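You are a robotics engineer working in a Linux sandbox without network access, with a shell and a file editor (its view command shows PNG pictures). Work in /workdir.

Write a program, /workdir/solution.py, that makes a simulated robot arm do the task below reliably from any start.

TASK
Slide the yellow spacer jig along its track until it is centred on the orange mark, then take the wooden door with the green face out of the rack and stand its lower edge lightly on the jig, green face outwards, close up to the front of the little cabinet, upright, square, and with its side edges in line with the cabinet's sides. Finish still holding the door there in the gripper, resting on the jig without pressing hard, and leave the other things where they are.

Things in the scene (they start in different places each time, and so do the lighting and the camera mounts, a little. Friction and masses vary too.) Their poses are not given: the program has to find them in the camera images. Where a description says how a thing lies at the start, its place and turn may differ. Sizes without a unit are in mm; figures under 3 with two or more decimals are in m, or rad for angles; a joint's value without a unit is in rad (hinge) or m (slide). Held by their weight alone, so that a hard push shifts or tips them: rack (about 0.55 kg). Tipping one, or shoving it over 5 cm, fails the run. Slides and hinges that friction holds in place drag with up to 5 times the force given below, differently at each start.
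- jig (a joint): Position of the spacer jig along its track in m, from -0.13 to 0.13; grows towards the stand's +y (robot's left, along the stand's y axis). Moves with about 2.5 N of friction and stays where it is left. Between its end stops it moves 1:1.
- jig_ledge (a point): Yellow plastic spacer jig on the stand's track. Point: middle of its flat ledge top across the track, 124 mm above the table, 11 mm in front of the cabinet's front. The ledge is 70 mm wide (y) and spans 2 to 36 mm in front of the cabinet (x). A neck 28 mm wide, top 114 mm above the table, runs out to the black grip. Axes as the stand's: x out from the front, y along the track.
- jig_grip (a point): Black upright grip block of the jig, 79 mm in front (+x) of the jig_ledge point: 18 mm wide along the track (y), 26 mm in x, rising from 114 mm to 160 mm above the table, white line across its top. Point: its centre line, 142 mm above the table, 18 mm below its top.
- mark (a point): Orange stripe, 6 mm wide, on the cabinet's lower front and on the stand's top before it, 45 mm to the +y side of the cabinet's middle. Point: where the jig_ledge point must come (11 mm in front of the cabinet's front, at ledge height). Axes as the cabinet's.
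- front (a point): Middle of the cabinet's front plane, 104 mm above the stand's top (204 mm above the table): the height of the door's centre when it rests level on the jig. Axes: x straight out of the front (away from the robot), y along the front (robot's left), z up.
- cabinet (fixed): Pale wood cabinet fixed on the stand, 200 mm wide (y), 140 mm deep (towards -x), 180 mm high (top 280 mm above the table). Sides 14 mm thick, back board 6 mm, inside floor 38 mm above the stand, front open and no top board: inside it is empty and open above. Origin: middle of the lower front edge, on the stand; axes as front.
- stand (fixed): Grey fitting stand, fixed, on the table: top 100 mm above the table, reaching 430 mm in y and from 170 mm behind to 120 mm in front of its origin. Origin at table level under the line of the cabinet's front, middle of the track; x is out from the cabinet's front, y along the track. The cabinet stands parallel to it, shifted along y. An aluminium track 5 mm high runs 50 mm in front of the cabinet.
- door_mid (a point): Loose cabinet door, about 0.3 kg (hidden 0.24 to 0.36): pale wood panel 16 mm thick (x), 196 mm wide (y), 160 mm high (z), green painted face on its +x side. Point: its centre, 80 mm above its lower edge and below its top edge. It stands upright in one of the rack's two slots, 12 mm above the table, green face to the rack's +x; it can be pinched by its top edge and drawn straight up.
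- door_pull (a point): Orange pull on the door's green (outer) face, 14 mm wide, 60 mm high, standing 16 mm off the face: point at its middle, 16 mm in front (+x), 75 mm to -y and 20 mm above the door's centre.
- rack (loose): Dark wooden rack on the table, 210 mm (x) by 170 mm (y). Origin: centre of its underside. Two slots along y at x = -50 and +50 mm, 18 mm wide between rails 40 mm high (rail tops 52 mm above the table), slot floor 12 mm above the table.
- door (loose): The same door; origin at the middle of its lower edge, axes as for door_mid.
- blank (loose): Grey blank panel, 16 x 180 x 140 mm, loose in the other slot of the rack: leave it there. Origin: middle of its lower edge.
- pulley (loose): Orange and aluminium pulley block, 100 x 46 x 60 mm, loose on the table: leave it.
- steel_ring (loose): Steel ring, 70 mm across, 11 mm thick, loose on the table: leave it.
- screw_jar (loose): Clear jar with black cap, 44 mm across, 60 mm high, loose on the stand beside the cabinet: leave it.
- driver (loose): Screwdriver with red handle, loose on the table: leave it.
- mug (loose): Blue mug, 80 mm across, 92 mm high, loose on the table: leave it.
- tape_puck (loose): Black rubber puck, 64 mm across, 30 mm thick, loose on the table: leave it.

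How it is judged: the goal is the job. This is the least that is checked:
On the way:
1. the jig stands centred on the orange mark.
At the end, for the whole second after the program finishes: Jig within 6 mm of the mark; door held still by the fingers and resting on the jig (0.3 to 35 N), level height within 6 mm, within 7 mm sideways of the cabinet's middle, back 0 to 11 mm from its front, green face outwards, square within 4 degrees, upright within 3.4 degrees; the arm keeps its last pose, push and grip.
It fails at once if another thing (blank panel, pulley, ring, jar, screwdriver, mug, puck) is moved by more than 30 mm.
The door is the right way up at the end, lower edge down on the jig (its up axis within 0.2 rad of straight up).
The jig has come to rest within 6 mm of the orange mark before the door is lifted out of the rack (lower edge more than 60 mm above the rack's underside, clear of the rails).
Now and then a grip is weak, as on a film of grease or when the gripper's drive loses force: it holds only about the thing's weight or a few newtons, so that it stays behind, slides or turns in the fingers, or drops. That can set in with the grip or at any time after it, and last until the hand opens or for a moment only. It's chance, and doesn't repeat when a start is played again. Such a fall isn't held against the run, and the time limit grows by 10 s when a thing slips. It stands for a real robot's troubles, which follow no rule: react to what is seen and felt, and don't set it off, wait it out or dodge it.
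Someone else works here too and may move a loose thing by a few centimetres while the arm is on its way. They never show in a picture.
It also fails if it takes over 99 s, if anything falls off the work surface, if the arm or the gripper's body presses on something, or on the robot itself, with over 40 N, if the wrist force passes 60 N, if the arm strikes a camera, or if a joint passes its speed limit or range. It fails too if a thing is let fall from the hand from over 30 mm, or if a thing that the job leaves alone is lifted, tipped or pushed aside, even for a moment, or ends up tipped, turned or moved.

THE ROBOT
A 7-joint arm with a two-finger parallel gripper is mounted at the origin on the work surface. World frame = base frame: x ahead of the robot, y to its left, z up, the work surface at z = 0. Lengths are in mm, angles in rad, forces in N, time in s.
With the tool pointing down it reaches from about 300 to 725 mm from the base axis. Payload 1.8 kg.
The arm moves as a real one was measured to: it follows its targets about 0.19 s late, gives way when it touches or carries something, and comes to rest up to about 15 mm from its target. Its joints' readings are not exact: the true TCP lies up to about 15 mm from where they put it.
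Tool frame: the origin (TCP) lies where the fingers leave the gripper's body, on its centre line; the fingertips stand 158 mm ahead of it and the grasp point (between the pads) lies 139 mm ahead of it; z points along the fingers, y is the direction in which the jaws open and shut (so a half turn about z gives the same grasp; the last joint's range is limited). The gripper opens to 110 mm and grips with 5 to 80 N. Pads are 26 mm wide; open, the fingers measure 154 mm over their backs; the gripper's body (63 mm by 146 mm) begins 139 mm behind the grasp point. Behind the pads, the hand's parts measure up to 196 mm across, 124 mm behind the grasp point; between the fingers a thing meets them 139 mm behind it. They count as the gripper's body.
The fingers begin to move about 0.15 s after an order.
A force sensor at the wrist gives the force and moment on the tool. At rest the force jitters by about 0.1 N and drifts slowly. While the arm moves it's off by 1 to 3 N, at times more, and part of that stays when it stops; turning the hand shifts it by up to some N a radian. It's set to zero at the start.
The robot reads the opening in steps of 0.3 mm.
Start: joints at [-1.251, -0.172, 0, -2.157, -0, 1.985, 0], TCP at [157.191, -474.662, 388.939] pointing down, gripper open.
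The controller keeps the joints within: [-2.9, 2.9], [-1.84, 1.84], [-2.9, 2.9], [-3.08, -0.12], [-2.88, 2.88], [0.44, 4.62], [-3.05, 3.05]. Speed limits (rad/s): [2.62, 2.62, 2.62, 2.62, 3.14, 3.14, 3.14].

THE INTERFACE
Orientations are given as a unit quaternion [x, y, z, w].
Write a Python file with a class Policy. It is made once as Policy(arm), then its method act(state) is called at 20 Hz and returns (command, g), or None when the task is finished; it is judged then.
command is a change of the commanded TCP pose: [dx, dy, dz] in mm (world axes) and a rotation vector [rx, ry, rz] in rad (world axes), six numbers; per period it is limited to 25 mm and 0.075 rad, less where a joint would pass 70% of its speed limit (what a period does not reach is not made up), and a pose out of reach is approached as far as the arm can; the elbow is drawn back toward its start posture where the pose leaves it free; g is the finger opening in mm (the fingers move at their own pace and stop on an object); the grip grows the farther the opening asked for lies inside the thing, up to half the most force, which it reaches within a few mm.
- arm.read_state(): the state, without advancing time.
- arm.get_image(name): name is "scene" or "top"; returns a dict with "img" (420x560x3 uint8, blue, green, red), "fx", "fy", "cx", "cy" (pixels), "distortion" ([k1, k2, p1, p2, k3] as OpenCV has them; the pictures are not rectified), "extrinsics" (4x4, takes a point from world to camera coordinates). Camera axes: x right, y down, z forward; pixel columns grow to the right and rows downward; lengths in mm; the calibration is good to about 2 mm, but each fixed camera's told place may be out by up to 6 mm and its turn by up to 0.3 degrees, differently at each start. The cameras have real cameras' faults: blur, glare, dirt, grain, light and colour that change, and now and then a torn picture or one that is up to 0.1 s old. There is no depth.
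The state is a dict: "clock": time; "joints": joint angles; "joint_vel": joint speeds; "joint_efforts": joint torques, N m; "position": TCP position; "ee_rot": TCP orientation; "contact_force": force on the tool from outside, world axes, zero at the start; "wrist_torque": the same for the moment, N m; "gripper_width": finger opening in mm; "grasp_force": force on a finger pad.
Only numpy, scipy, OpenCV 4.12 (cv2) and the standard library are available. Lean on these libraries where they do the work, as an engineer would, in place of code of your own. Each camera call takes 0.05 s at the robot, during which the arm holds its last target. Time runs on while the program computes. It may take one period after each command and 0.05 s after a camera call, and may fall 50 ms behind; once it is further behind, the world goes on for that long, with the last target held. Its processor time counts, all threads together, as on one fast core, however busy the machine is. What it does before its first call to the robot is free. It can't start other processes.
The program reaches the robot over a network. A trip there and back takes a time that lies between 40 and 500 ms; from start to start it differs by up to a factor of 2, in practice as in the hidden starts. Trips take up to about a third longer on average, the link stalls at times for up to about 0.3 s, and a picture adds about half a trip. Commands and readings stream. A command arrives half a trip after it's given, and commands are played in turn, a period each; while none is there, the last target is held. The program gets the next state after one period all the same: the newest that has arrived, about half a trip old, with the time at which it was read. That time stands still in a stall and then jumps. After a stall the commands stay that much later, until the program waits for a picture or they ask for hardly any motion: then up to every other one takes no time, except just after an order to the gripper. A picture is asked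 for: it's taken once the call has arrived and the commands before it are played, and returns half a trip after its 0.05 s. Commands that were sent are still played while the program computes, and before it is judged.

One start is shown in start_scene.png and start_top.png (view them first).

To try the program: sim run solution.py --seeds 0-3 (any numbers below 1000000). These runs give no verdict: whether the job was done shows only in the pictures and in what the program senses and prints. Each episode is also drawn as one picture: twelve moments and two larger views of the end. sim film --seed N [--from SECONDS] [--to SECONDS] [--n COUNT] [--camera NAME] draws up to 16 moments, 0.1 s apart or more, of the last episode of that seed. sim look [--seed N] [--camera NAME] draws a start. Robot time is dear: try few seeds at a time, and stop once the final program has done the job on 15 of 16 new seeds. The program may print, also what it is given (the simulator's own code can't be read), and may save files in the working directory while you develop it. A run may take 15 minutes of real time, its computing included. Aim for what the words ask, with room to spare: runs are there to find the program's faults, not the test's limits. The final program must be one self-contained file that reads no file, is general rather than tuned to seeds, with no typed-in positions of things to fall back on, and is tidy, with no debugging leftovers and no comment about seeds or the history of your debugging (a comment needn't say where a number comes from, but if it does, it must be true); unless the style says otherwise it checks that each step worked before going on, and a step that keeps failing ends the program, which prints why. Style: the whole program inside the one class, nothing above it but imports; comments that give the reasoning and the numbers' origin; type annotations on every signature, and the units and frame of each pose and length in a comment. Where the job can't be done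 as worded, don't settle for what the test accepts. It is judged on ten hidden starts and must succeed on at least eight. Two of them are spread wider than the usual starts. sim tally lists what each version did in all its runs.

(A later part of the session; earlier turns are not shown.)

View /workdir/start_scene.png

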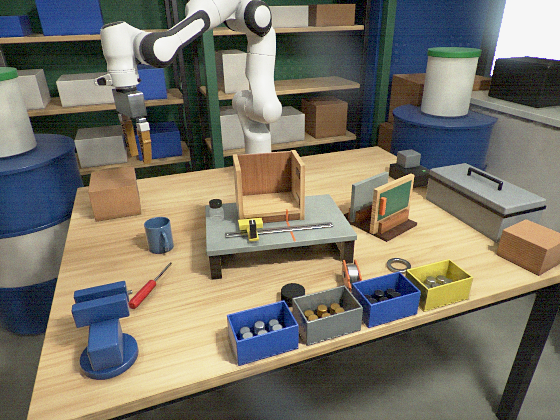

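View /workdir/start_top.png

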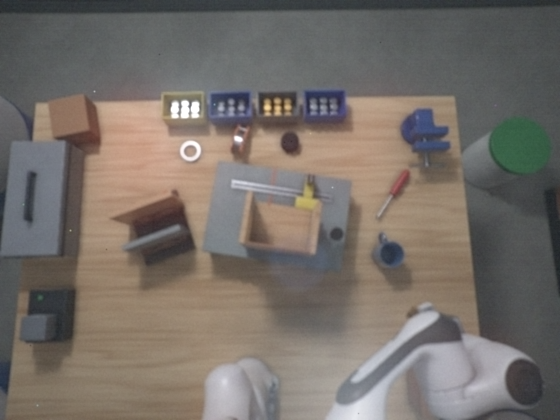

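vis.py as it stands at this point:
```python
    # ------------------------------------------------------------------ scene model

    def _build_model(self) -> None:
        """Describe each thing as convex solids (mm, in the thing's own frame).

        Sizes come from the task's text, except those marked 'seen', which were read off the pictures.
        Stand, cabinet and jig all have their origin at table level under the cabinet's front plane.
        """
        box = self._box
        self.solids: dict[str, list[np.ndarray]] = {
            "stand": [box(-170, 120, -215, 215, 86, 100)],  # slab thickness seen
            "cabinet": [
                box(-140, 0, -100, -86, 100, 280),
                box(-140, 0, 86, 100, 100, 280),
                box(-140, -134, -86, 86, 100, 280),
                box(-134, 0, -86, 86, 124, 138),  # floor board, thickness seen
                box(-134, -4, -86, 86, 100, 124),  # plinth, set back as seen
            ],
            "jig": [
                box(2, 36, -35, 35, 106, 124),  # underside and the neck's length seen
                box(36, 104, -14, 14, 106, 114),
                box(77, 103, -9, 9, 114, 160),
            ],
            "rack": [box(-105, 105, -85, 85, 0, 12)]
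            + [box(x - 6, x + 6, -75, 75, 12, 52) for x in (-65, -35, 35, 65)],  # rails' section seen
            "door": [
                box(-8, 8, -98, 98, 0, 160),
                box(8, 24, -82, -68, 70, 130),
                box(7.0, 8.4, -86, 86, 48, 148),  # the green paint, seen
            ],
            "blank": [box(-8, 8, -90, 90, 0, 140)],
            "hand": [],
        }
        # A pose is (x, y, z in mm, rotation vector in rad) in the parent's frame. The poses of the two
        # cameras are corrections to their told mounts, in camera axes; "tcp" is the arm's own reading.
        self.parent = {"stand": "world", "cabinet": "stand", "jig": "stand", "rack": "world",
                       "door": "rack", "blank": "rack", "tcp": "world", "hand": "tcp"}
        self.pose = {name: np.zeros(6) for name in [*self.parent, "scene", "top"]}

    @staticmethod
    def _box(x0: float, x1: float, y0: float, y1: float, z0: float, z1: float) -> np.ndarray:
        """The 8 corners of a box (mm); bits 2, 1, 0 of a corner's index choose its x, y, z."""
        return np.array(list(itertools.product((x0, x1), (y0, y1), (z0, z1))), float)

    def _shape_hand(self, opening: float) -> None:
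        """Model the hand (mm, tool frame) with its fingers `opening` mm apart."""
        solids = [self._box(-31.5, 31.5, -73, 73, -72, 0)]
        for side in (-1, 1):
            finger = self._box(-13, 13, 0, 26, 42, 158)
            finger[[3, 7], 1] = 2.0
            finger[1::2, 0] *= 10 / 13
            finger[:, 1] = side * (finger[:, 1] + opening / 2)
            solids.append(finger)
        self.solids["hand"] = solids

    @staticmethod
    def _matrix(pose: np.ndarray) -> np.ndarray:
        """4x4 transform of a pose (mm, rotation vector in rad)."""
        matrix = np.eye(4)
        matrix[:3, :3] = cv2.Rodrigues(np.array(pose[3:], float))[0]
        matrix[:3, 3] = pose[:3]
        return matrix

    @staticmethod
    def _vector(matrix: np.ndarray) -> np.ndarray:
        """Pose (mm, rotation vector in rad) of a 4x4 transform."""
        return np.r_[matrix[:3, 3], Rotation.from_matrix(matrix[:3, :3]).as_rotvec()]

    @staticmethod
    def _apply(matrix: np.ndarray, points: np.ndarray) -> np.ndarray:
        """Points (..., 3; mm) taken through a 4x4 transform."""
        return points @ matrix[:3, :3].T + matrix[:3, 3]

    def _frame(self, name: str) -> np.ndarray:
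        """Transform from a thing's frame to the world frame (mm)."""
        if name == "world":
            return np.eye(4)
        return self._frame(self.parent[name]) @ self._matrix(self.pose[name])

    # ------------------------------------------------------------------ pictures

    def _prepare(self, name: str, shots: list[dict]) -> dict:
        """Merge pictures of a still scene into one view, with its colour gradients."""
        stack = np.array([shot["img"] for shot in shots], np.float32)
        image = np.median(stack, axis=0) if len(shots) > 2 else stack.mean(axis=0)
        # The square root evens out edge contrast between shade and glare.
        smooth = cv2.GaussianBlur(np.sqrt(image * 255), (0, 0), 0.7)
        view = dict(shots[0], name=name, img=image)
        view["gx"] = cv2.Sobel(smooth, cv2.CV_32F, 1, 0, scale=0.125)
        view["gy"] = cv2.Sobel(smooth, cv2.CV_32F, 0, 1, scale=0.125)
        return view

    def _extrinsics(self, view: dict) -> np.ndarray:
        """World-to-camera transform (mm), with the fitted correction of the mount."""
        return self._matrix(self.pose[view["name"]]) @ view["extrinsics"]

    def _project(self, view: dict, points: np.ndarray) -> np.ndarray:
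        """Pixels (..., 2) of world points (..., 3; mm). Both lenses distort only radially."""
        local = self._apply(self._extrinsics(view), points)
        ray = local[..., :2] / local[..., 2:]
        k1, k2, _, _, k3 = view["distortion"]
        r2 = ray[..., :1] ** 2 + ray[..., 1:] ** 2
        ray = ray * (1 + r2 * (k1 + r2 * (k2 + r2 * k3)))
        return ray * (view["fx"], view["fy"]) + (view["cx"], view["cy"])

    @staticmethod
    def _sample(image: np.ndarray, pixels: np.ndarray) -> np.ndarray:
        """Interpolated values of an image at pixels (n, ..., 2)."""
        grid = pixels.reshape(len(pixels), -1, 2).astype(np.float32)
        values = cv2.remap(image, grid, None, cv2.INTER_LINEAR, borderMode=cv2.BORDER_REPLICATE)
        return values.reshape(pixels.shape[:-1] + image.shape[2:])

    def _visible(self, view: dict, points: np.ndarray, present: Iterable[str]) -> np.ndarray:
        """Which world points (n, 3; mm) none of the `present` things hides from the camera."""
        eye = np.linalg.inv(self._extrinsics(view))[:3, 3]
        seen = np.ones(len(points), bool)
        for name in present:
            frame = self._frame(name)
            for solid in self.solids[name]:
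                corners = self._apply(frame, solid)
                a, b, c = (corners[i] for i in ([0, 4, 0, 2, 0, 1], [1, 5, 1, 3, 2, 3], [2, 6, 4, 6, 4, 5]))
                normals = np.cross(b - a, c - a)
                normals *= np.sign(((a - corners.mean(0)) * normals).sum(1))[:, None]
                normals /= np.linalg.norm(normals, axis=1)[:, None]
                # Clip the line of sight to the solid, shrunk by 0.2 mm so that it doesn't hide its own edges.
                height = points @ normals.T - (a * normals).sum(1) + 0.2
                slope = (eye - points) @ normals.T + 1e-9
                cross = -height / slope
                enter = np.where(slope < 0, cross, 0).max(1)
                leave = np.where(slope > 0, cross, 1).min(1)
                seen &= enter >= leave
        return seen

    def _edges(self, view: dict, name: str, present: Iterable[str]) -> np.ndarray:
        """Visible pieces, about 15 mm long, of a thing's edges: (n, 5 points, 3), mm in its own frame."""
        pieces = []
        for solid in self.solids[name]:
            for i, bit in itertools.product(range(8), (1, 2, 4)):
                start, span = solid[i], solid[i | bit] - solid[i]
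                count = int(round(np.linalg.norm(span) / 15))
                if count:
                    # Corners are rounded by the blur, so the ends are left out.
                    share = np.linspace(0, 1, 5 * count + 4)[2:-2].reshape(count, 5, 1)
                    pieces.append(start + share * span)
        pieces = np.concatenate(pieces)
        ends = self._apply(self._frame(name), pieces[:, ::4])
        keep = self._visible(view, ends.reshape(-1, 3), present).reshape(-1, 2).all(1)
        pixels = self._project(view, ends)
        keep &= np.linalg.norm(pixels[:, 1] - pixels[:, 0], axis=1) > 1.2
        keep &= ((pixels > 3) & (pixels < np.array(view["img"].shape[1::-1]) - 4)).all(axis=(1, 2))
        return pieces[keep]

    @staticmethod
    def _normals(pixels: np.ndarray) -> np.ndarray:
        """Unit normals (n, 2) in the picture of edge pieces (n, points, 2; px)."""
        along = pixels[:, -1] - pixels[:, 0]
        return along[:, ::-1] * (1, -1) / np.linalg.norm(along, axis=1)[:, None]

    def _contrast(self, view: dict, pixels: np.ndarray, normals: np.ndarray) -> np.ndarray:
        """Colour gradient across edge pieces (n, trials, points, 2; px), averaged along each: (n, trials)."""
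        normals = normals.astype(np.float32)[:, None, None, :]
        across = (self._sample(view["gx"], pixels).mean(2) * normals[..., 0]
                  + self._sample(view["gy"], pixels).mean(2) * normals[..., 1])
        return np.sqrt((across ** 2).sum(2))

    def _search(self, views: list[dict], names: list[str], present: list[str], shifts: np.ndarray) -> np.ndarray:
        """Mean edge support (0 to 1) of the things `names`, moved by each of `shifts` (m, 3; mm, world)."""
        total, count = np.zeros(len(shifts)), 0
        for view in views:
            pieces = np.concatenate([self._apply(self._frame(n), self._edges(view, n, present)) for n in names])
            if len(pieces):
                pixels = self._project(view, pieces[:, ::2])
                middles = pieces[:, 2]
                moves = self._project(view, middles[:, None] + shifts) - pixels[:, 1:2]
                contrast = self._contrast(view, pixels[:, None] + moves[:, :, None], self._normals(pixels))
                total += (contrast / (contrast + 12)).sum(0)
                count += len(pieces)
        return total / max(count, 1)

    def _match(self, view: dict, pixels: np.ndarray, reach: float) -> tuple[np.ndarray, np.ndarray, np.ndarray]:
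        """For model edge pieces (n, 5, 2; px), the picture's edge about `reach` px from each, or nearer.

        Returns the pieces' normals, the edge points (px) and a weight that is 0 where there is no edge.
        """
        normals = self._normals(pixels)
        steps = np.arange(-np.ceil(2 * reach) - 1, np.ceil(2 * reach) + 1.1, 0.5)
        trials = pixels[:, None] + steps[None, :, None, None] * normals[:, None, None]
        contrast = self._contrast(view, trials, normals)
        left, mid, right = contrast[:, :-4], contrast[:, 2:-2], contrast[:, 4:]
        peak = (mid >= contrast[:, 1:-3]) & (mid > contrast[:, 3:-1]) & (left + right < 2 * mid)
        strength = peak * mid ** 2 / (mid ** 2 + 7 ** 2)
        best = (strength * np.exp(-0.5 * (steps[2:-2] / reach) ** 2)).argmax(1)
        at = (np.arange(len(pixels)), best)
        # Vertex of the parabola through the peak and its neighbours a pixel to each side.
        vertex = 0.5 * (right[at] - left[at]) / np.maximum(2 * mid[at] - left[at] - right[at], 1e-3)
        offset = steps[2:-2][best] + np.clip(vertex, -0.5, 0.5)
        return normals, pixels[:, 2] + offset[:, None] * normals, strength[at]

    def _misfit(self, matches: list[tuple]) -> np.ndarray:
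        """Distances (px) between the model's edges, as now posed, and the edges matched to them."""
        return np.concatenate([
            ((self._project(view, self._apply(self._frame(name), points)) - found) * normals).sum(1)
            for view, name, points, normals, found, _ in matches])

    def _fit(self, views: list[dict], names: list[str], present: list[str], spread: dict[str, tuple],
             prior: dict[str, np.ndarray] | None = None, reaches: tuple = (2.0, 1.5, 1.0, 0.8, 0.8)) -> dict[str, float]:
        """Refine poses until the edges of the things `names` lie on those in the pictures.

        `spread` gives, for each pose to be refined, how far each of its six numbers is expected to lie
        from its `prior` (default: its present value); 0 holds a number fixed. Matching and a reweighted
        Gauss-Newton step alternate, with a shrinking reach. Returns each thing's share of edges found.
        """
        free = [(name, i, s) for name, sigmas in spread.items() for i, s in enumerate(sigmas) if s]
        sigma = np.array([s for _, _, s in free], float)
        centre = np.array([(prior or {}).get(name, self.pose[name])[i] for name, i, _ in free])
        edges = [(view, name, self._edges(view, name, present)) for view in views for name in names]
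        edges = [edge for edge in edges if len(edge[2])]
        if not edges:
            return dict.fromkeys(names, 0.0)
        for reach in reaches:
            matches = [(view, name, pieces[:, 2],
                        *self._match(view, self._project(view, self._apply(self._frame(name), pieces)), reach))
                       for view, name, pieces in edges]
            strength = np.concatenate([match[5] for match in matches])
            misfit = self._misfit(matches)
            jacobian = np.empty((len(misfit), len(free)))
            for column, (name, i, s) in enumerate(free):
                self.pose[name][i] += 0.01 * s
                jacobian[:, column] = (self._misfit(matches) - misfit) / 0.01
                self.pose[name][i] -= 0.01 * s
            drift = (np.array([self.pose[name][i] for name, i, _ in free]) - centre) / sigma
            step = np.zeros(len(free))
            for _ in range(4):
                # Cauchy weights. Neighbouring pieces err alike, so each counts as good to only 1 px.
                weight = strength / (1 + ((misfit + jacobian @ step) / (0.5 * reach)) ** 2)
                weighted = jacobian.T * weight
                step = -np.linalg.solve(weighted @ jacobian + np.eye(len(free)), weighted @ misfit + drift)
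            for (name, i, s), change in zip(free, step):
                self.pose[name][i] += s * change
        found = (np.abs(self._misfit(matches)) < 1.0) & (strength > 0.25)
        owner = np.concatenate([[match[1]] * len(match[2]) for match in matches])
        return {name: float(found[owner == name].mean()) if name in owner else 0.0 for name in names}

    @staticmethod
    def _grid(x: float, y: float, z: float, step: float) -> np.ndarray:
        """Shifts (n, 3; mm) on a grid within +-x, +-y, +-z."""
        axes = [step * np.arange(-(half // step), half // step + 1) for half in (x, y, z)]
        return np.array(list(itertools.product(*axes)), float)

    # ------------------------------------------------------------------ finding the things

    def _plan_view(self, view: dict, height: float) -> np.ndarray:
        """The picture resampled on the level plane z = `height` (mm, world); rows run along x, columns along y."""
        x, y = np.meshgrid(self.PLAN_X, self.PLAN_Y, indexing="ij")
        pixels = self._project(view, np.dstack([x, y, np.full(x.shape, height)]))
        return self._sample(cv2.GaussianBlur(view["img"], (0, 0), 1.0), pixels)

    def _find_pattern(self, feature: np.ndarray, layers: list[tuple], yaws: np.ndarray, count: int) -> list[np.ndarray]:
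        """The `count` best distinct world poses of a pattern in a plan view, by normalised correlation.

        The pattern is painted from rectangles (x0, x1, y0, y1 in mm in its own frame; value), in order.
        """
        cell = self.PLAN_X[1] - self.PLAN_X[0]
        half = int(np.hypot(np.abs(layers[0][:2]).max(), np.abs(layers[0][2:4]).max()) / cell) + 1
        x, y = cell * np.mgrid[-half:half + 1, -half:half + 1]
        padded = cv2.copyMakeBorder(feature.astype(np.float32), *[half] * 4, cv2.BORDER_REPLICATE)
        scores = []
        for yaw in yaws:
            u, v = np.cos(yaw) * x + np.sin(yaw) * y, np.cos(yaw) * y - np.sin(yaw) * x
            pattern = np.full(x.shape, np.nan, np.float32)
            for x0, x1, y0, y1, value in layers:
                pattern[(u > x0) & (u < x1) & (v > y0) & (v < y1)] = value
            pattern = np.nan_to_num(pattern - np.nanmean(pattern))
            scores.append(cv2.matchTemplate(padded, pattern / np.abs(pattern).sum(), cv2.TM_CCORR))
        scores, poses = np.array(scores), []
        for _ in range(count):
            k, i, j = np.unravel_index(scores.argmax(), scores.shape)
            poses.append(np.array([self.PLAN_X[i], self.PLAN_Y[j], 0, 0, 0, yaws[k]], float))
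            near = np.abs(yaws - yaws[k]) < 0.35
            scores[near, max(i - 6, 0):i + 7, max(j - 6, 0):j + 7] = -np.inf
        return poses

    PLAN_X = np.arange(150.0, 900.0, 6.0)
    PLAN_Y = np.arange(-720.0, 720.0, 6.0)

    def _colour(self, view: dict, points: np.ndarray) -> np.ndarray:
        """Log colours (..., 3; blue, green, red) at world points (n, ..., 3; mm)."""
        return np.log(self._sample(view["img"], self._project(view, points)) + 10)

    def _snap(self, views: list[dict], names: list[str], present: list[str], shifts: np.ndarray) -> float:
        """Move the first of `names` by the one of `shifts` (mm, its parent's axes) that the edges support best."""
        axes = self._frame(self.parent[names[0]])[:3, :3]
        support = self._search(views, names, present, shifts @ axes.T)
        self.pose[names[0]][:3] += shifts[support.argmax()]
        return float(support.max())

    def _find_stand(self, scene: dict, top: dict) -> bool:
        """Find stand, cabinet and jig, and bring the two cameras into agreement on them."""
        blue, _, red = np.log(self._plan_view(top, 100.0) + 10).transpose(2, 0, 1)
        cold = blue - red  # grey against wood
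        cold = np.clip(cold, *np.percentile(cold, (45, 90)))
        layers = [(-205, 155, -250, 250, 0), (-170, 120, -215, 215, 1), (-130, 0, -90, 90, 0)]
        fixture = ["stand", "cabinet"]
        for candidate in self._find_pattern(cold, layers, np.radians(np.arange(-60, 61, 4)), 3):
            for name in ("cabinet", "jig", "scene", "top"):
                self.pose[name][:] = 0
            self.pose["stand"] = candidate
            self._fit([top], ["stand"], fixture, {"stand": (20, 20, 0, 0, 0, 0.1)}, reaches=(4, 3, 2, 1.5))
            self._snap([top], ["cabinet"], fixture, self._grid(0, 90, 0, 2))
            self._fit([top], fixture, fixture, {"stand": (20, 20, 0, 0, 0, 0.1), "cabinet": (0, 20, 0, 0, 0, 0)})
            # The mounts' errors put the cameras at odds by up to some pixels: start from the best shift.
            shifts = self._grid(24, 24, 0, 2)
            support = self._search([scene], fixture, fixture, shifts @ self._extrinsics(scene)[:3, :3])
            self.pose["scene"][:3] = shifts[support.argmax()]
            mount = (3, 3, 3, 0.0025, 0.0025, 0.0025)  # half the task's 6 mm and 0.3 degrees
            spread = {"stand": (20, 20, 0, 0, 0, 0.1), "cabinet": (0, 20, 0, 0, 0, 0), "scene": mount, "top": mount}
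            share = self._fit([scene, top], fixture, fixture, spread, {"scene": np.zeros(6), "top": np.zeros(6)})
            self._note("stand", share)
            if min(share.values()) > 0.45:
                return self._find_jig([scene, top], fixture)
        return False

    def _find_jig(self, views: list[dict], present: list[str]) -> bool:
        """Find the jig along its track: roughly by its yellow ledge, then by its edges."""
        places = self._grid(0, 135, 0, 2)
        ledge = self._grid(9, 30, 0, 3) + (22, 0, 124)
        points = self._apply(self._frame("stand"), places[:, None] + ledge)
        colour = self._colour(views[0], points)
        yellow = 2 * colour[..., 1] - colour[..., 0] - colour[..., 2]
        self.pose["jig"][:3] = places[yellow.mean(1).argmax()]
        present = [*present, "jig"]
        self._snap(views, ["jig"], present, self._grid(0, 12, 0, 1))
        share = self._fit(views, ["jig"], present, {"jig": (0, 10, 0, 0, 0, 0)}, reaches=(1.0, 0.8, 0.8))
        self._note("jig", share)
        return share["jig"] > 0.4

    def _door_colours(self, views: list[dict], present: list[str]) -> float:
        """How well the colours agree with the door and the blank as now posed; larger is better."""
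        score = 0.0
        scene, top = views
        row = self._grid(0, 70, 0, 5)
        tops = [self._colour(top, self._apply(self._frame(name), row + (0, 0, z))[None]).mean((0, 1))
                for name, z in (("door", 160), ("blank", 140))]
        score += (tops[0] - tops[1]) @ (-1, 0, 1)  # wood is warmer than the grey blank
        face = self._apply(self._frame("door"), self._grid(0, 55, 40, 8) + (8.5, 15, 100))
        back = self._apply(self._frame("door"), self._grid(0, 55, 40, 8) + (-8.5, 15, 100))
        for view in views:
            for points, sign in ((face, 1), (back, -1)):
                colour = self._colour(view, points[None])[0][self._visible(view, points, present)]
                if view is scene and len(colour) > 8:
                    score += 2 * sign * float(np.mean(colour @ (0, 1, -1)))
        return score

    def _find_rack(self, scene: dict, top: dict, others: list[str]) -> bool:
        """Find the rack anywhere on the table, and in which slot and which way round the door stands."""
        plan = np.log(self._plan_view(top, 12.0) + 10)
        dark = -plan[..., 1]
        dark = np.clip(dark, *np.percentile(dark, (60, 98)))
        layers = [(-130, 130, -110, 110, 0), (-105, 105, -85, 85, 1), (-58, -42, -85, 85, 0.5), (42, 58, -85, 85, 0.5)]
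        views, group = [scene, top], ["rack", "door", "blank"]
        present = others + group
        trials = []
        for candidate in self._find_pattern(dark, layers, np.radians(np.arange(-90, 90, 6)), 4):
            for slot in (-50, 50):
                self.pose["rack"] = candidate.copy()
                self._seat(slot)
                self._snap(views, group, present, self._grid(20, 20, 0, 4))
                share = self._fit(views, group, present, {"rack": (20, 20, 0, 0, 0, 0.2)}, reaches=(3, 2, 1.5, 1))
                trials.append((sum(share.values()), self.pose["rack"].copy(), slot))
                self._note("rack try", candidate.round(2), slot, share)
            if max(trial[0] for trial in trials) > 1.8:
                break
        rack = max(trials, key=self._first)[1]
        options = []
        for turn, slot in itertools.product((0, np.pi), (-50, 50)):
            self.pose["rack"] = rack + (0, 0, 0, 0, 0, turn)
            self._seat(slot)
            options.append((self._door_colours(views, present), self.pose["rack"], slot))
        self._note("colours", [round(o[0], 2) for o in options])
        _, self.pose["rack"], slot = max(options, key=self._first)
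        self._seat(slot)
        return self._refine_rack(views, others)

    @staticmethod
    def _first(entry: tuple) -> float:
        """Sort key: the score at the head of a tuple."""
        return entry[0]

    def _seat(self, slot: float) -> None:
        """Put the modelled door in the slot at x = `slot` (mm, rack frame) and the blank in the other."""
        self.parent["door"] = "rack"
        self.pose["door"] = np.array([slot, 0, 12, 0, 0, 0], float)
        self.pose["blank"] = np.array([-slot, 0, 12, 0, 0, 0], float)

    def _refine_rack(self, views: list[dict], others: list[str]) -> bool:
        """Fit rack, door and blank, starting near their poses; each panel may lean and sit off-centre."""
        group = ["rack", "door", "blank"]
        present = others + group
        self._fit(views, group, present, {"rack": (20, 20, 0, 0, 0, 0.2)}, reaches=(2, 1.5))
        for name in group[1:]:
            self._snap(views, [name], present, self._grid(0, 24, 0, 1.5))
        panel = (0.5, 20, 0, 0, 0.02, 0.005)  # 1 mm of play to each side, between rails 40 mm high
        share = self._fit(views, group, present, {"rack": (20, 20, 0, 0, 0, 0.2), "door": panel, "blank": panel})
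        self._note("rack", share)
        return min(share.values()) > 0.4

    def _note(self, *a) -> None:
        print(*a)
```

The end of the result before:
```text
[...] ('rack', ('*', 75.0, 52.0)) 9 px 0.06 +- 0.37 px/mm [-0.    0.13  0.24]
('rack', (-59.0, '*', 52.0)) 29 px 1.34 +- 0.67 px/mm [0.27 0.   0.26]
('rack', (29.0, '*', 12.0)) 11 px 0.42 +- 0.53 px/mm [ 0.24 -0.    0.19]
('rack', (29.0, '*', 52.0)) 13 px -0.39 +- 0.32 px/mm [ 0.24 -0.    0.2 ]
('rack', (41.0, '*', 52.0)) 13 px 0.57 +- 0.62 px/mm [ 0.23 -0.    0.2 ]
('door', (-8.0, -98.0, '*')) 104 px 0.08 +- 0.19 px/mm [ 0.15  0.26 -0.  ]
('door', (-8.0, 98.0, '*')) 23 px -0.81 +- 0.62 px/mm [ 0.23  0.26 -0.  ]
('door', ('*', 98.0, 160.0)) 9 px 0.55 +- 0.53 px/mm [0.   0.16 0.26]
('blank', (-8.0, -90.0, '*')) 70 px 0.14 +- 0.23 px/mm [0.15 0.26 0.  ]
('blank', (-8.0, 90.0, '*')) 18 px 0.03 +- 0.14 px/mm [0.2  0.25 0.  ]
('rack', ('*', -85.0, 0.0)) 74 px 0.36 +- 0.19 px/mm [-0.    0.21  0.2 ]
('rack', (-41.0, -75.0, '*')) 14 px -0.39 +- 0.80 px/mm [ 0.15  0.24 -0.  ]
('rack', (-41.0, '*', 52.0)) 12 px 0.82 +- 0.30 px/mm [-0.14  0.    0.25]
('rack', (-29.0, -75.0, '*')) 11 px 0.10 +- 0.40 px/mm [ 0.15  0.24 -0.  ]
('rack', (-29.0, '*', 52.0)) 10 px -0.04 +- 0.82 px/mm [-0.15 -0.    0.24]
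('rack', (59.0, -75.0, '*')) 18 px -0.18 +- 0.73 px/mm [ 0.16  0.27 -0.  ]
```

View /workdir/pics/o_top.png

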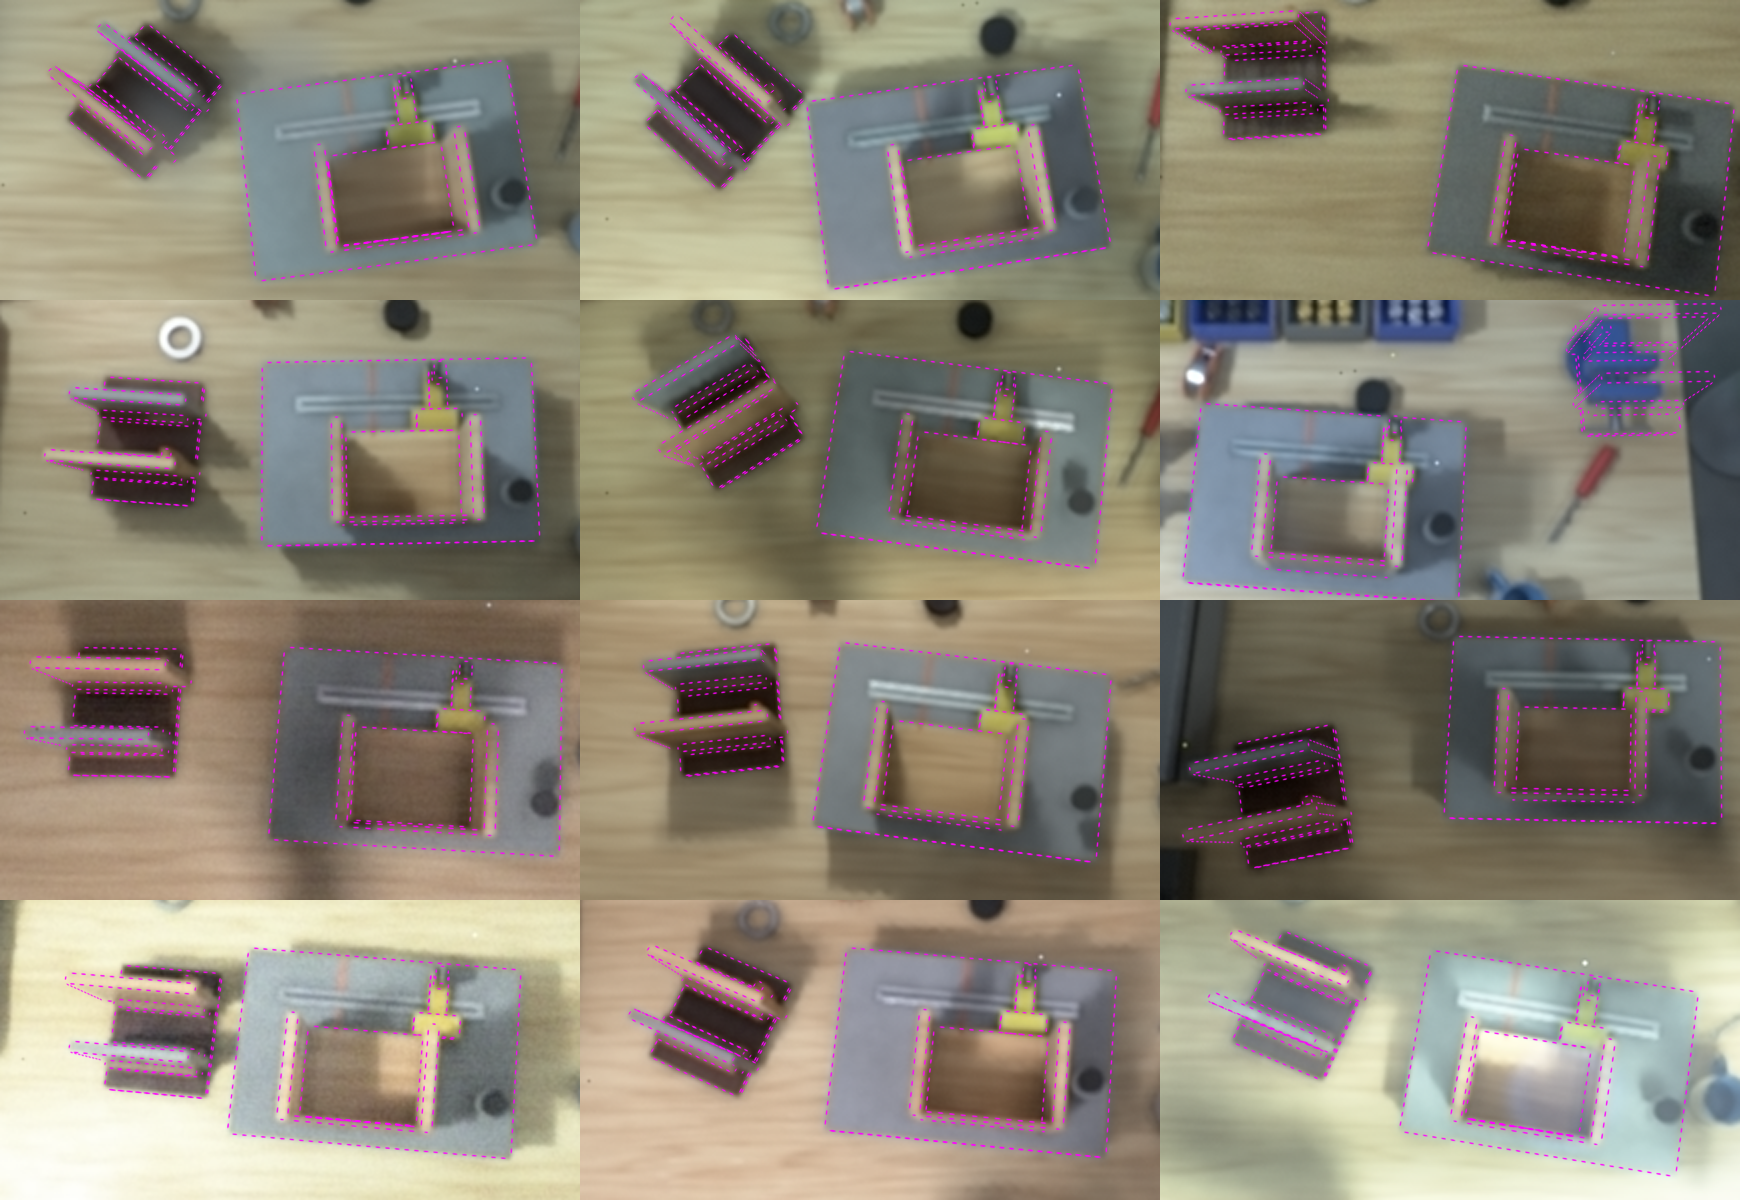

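```bash
cd /workdir; python3 - <<'E'
s=open('vis.py').read()
s=s.replace("215, 86, 100)","215, 84, 100)").replace("-86, 86, 124, 138)","-86, 86, 126, 138)").replace("box(-134, -4, -86, 86, 100, 124)","box(-134, -5, -86, 86, 100, 126)")
s=s.replace("box(-140, -134, -86, 86, 100, 280),","box(-140, -134, -86, 86, 100, 277.5),").replace("box(7.0, 8.4, -86, 86, 48, 148)","box(7.0, 8.4, -85, 85, 46, 146)").replace("box(36, 104, -14, 14, 106, 114)","box(36, 103, -14, 14, 107, 114)").replace("box(2, 36, -35, 35, 106, 124)","box(2, 36, -35, 35, 107, 124)")
a=s.index("    def _door_colours"); b=s.index("    def _find_rack")
s=s[:a]+'''    def _door_colours(self, views: list[dict], present: list[str]) -> float:
        """How well the colours agree with the door and the blank as now posed; larger is better."""
        door, blank = self._frame("door"), self._frame("blank")
        row = self._grid(0, 70, 0, 5)[None]
        face = self._apply(door, self._grid(0, 55, 40, 8) + (8.5, 15, 100))
        score = 0.0
        for view in views:
            # Colours count only against the door's own bare top edge, which is in the same light.
            wood = self._colour(view, self._apply(door, row + (0, 0, 160))).mean((0, 1))
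            grey = self._colour(view, self._apply(blank, row + (0, 0, 140))).mean((0, 1))
            score += (wood - grey) @ (-1, 0, 1)
            paint = self._colour(view, face[None])[0][self._visible(view, face, present)]
            if len(paint) > 8:
                score += np.median((paint - wood) @ (0, 1, -1)) - 0.08
        return float(score)

'''+s[b:]
s=s.replace('''        dark = -plan[..., 1]
''','''        dark = plan[..., 2] - plan[..., 0] - 1.5 * plan[..., 1]  # dark and brown, unlike the blue and grey clutter
''').replace("np.arange(-90, 90, 6)), 4)","np.arange(-90, 90, 6)), 12)").replace("(60, 98)","(50, 97)")
s=s.replace('self._note("rack try", candidate.round(2), slot, share)','self._note("rack try", candidate.round(2), slot, round(trials[-1][0], 2))')
open('vis.py','w').write(s)
E
python3 off.py "range(12)" 2 | grep -E "^(==|rack|col)" | sed 's/\(\.[0-9][0-9]\)[0-9]*/\1/g'
cat > exp1.py <<'E'
    def __init__(self, arm):
        self.arm=arm; self._build_model(); self.log=[]; self.pics=[]
        self.state=arm.read_state(); self.pos=self.state['position'].copy(); self.rot=Rotation.from_quat(self.state['ee_rot']); self.g=110
        self.gen=self._run()
    def act(self,state):
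        self.state=state; self.log.append(dict(state,cmd=self.pos.copy(),cq=self.rot.as_quat(),g=self.g))
        return next(self.gen,None)
    def tick(self,p,r):
        c=np.r_[p-self.pos,(r*self.rot.inv()).as_rotvec()]; self.pos=p.copy(); self.rot=r
        return c,self.g
    def move(self,p,yaw,T):
        p0,r0=self.pos.copy(),self.rot; r=Rotation.from_rotvec([0,0,yaw])*Rotation.from_rotvec([np.pi,0,0]); d=(r*r0.inv()).as_rotvec(); n=int(T*20)
        for i in range(1,n+1):
            s=i/n; s=s*s*(3-2*s); yield self.tick(p0+s*(p-p0),Rotation.from_rotvec(d*s)*r0)
    def wait(self,T):
        for i in range(int(T*20)): yield self.tick(self.pos,self.rot)
    def snap(self):
        self.pics.append(dict(scene=[self.arm.get_image('scene')],top=[self.arm.get_image('top')],state=self.arm.read_state()))
    def _run(self):
        import pickle
        self.snap(); d=self.pics[0]; sc,tp=[self._prepare(n,d[n]) for n in ('scene','top')]
        self._find_stand(sc,tp); self._find_rack(sc,tp,['stand','cabinet'])
        J=self._frame('jig'); yaw=self.pose['stand'][5]
        p=self._apply(J,np.array([90,0,200+158.]))
        yield from self.move(np.r_[self.pos[:2],500],-1.251,.8)
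        self.g=60
        yield from self.move(np.r_[p[:2],500],yaw,2.5)
        yield from self.move(p,yaw,1.); yield from self.wait(1.5); self.snap()
        for dd in ([3,0,0],[0,3,0],[0,0,3],[-6,-6,-6]):
            yield from self.move(self.pos+dd,yaw,.2); yield from self.wait(1.5)
        self.g=0
        p=self._apply(J,np.array([90,90,125+158.]))
        yield from self.move(np.r_[p[:2],self.pos[2]],yaw,1.)
        yield from self.move(p,yaw,1.); yield from self.wait(1.5); self.snap()
        f0=self.state['contact_force'].copy()
        for i in range(200):
            if (self.state['contact_force']-f0)[2]>5: break
            yield self.tick(self.pos-[0,0,.4],self.rot)
        yield from self.wait(1.5); self.snap()
        self.g=60
        yield from self.move(np.r_[self.pos[:2],500],yaw,1.5)
        D=self._frame('door'); p=self._apply(D,np.array([0,0,190+158.])); yaw=self.pose['rack'][5]+np.pi/2
        yield from self.move(np.r_[p[:2],500],yaw,2.5)
        yield from self.move(p,yaw,1.); yield from self.wait(1.5); self.snap()
        yield from self.move(p+[0,0,20],yaw-np.pi/2,2.); yield from self.wait(1.5); self.snap()
        pickle.dump((self.log,self.pics,self.pose),open('data/e%d.pkl'%int(abs(tp['extrinsics'][0,3])),'wb'))
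E
cat head.py vis.py exp1.py > e1.py; sim run e1.py --seeds 1,7 | cut -c1-200; ls data
```

```text
rack try [ 414.   -186.      0.      0.      0.     -1.36] -50 1.18
rack try [ 414.   -186.      0.      0.      0.     -1.36] 50 1.3
rack try [564.   234.     0.     0.     0.    -0.63] -50 2.08
rack try [564.   234.     0.     0.     0.    -0.63] 50 1.69
colours [0.71, -0.51, -0.41, 0.63]
rack {'rack': 0.67, 'door': 0.67, 'blank': 0.81}
== 0 True True 0.29 0.29 
rack try [606.   258.     0.     0.     0.    -0.73] -50 1.4
rack try [606.   258.     0.     0.     0.    -0.73] 50 2.1
colours [-0.34, 0.62, 0.41, -0.09]
rack {'rack': 0.70, 'door': 0.83, 'blank': 0.64}
== 1 True True 0.16 0.23 
rack try [588. 312.   0.   0.   0.   0.] -50 1.35
rack try [588. 312.   0.   0.   0.   0.] 50 1.86
colours [-0.1, 0.49, 0.36, -0.22]
rack {'rack': 0.74, 'door': 0.73, 'blank': 0.74}
== 2 True True 0.16 0.23 
rack try [486.   252.     0.     0.     0.     1.47] -50 0.73
rack try [486.   252.     0.     0.     0.     1.47] 50 0.75
rack try [486.   252.     0.     0.     0.    -1.57] -50 0.66
rack try [486.   252.     0.     0.     0.    -1.57] 50 0.61
rack try [468. 264.   0.   0.   0.   0.] -50 1.23
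rack try [468. 264.   0.   0.   0.   0.] 50 1.08
rack try [516.  258.    0.    0.    0.   -0.1] -50 2.05
rack try [516.  258.    0.    0.    0.   -0.1] 50 1.5
colours [0.64, -0.35, -0.31, 0.29]
rack {'rack': 0.67, 'door': 0.81, 'blank': 0.82}
== 3 True True 0.16 0.57 
rack try [ 468.   -150.      0.      0.      0.      1.47] -50 0.47
rack try [ 468.   -150.      0.      0.      0.      1.47] 50 0.47
rack try [ 468.   -144.      0.      0.      0.     -1.57] -50 0.6
rack try [ 468.   -144.      0.      0.      0.     -1.57] 50 0.46
rack try [576.   240.     0.     0.     0.    -1.05] -50 0.72
rack try [576.   240.     0.     0.     0.    -1.05] 50 0.61
rack try [558.   234.     0.     0.     0.     0.52] -50 1.2
rack try [558.   234.     0.     0.     0.     0.52] 50 1.13
rack try [246.  630.    0.    0.    0.   -0.1] -50 0.58
rack try [246.  630.    0.    0.    0.   -0.1] 50 0.62
rack try [ 456.   -144.      0.      0.      0.      1.05] -50 0.57
rack try [ 456.   -144.      0.      0.      0.      1.05] 50 0.47
rack try [570.  228.    0.    0.    0.    0.1] -50 0.77
rack try [570.  228.    0.    0.    0.    0.1] 50 0.81
rack try [564.   246.     0.     0.     0.    -1.47] -50 0.66
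rack try [564.   246.     0.     0.     0.    -1.47] 50 0.66
rack try [240.   624.     0.     0.     0.     0.31] -50 0.71
rack try [240.   624.     0.     0.     0.     0.31] 50 0.52
rack try [558.   252.     0.     0.     0.     0.94] -50 1.11
rack try [558.   252.     0.     0.     0.     0.94] 50 1.05
rack try [570.   246.     0.     0.     0.     1.47] -50 0.78
rack try [570.   246.     0.     0.     0.     1.47] 50 0.71
rack try [570.   246.     0.     0.     0.    -0.63] -50 0.74
rack try [570.   246.     0.     0.     0.    -0.63] 50 0.61
colours [0.29, -0.71, -0.82, 0.23]
rack {'rack': 0.40, 'door': 0.46, 'blank': 0.48}
== 4 True True 0.15 1.41 
rack try [ 534.   -114.      0.      0.      0.      1.47] -50 1.44
rack try [ 534.   -114.      0.      0.      0.      1.47] 50 1.74
rack try [ 534.   -114.      0.      0.      0.     -1.57] -50 1.54
rack try [ 534.   -114.      0.      0.      0.     -1.57] 50 1.44
rack try [ 528.   -108.      0.      0.      0.      0.21] -50 1.52
rack try [ 528.   -108.      0.      0.      0.      0.21] 50 1.3
rack try [726.  558.    0.    0.    0.    0.1] -50 0.65
rack try [726.  558.    0.    0.    0.    0.1] 50 0.7
rack try [516.   -96.     0.     0.     0.     0.63] -50 1.37
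rack try [516.   -96.     0.     0.     0.     0.63] 50 1.15
rack try [546.   -96.     0.     0.     0.    -0.21] -50 1.42
rack try [546.   -96.     0.     0.     0.    -0.21] 50 1.65
rack try [708.   564.     0.     0.     0.    -0.31] -50 0.56
rack try [708.   564.     0.     0.     0.    -0.31] 50 0.58
rack try [ 540.   -102.      0.      0.      0.     -1.15] -50 1.37
rack try [ 540.   -102.      0.      0.      0.     -1.15] 50 1.25
rack try [ 516.   -102.      0.      0.      0.      1.05] -50 1.42
rack try [ 516.   -102.      0.      0.      0.      1.05] 50 1.35
rack try [588.  258.    0.    0.    0.   -0.1] -50 1.42
rack try [588.  258.    0.    0.    0.   -0.1] 50 1.94
colours [-0.36, 0.31, 0.21, -0.34]
rack {'rack': 0.69, 'door': 0.90, 'blank': 0.73}
== 5 True True 0.16 1.05 
rack try [228.  624.    0.    0.    0.   -0.1] -50 0.64
rack try [228.  624.    0.    0.    0.   -0.1] 50 0.63
rack try [432.   306.     0.     0.     0.     1.47] -50 0.65
rack try [432.   306.     0.     0.     0.     1.47] 50 0.8
rack try [426.   312.     0.     0.     0.    -1.57] -50 0.7
rack try [426.   312.     0.     0.     0.    -1.57] 50 0.68
rack try [234.   618.     0.     0.     0.     0.31] -50 0.73
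rack try [234.   618.     0.     0.     0.     0.31] 50 0.68
rack try [516.   300.     0.     0.     0.     1.47] -50 0.61
rack try [516.   300.     0.     0.     0.     1.47] 50 0.82
rack try [468. 294.   0.   0.   0.   0.] -50 1.49
rack try [468. 294.   0.   0.   0.   0.] 50 1.87
colours [-0.24, 0.67, 0.47, -0.29]
rack {'rack': 0.64, 'door': 0.85, 'blank': 0.58}
== 6 True True 0.15 0.81 
rack try [510.   234.     0.     0.     0.    -1.57] -50 0.69
rack try [510.   234.     0.     0.     0.    -1.57] 50 0.71
rack try [510.   228.     0.     0.     0.     0.21] -50 2.54
rack try [510.   228.     0.     0.     0.     0.21] 50 1.2
colours [1.31, -0.39, -0.35, 0.69]
rack {'rack': 0.74, 'door': 0.86, 'blank': 0.96}
== 7 True True 0.16 0.34 
rack try [366.   408.     0.     0.     0.    -1.36] -50 0.88
rack try [366.   408.     0.     0.     0.    -1.36] 50 0.76
rack try [402.  402.    0.    0.    0.    0.1] -50 2.12
rack try [402.  402.    0.    0.    0.    0.1] 50 1.53
colours [1.28, -0.78, -0.71, 0.72]
rack {'rack': 0.71, 'door': 0.62, 'blank': 0.86}
== 8 True True 0.16 0.35 
rack try [486.  240.    0.    0.    0.   -0.1] -50 1.37
rack try [486.  240.    0.    0.    0.   -0.1] 50 1.82
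colours [-0.67, 0.53, 0.33, -0.56]
rack {'rack': 0.63, 'door': 0.79, 'blank': 0.53}
== 9 True True 0.16 0.22 
rack try [546.   288.     0.     0.     0.    -0.42] -50 1.77
rack try [546.   288.     0.     0.     0.    -0.42] 50 2.14
colours [-0.44, 0.51, 0.36, -0.35]
rack {'rack': 0.81, 'door': 0.66, 'blank': 0.82}
== 10 True True 0.15 0.22 
rack try [540.   204.     0.     0.     0.    -0.42] -50 1.7
rack try [540.   204.     0.     0.     0.    -0.42] 50 2.13
colours [-0.39, 0.93, 0.59, -0.2]
rack {'rack': 0.77, 'door': 0.88, 'blank': 0.62}
== 11 True True 0.15 0.22 
seed 1: ran (40.1 s, 0.47 s of it while the program computed)
  peaks (forces smoothed over 0.04 s; joint_speed as a share of its limit): {'wrist_N': 7.58, 'joint_speed': 0.36}
  printed:
    stand {'stand': 0.852589641434263, 'cabinet': 0.8484848484848485}
    jig {'jig': 0.8051948051948052}
    rack try [606.   258.     0.     0.     0.    -0.73] -50 1.4
    rack try [606.   258.     0.     0.     0.    -0.73] 50 2.1
    colours [-0.34, 0.65, 0.43, -0.08]
    rack {'rack': 0.698019801980198, 'door': 0.8376623376623377, 'blank': 0.6461538461538462}
seed 7: ran (40.48 s, 0.62 s of it while the program computed)
  peaks (forces smoothed over 0.04 s; joint_speed as a share of its limit): {'wrist_N': 8.18, 'joint_speed': 0.36}
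  printed:
    stand {'stand': 0.9173228346456693, 'cabinet': 0.7933333333333333}
    jig {'jig': 0.8974358974358975}
    rack try [510.   234.     0.     0.     0.    -1.57] -50 0.68
    rack try [510.   234.     0.     0.     0.    -1.57] 50 0.75
    rack try [5.10e+02 2.28e+02 0.00e+00 0.00e+00 0.00e+00 2.10e-01] -50 2.54
    rack try [5.10e+02 2.28e+02 0.00e+00 0.00e+00 0.00e+00 2.10e-01] 50 1.21
    colours [1.31, -0.39, -0.35, 0.69]
    rack {'rack': 0.7424892703862661, 'door': 0.8686131386861314, 'blank': 0.9789473684210527}
seed 1 drawn, picture: /workdir/pics/film_14_1.png
seed 7 drawn, picture: /workdir/pics/film_14_7.png
2 run
e107.pkl
e130.pkl
seed0.pkl
seed1.pkl
seed10.pkl
seed11.pkl
seed2.pkl
seed3.pkl
seed4.pkl
seed5.pkl
seed6.pkl
seed7.pkl
seed8.pkl
seed9.pkl
```

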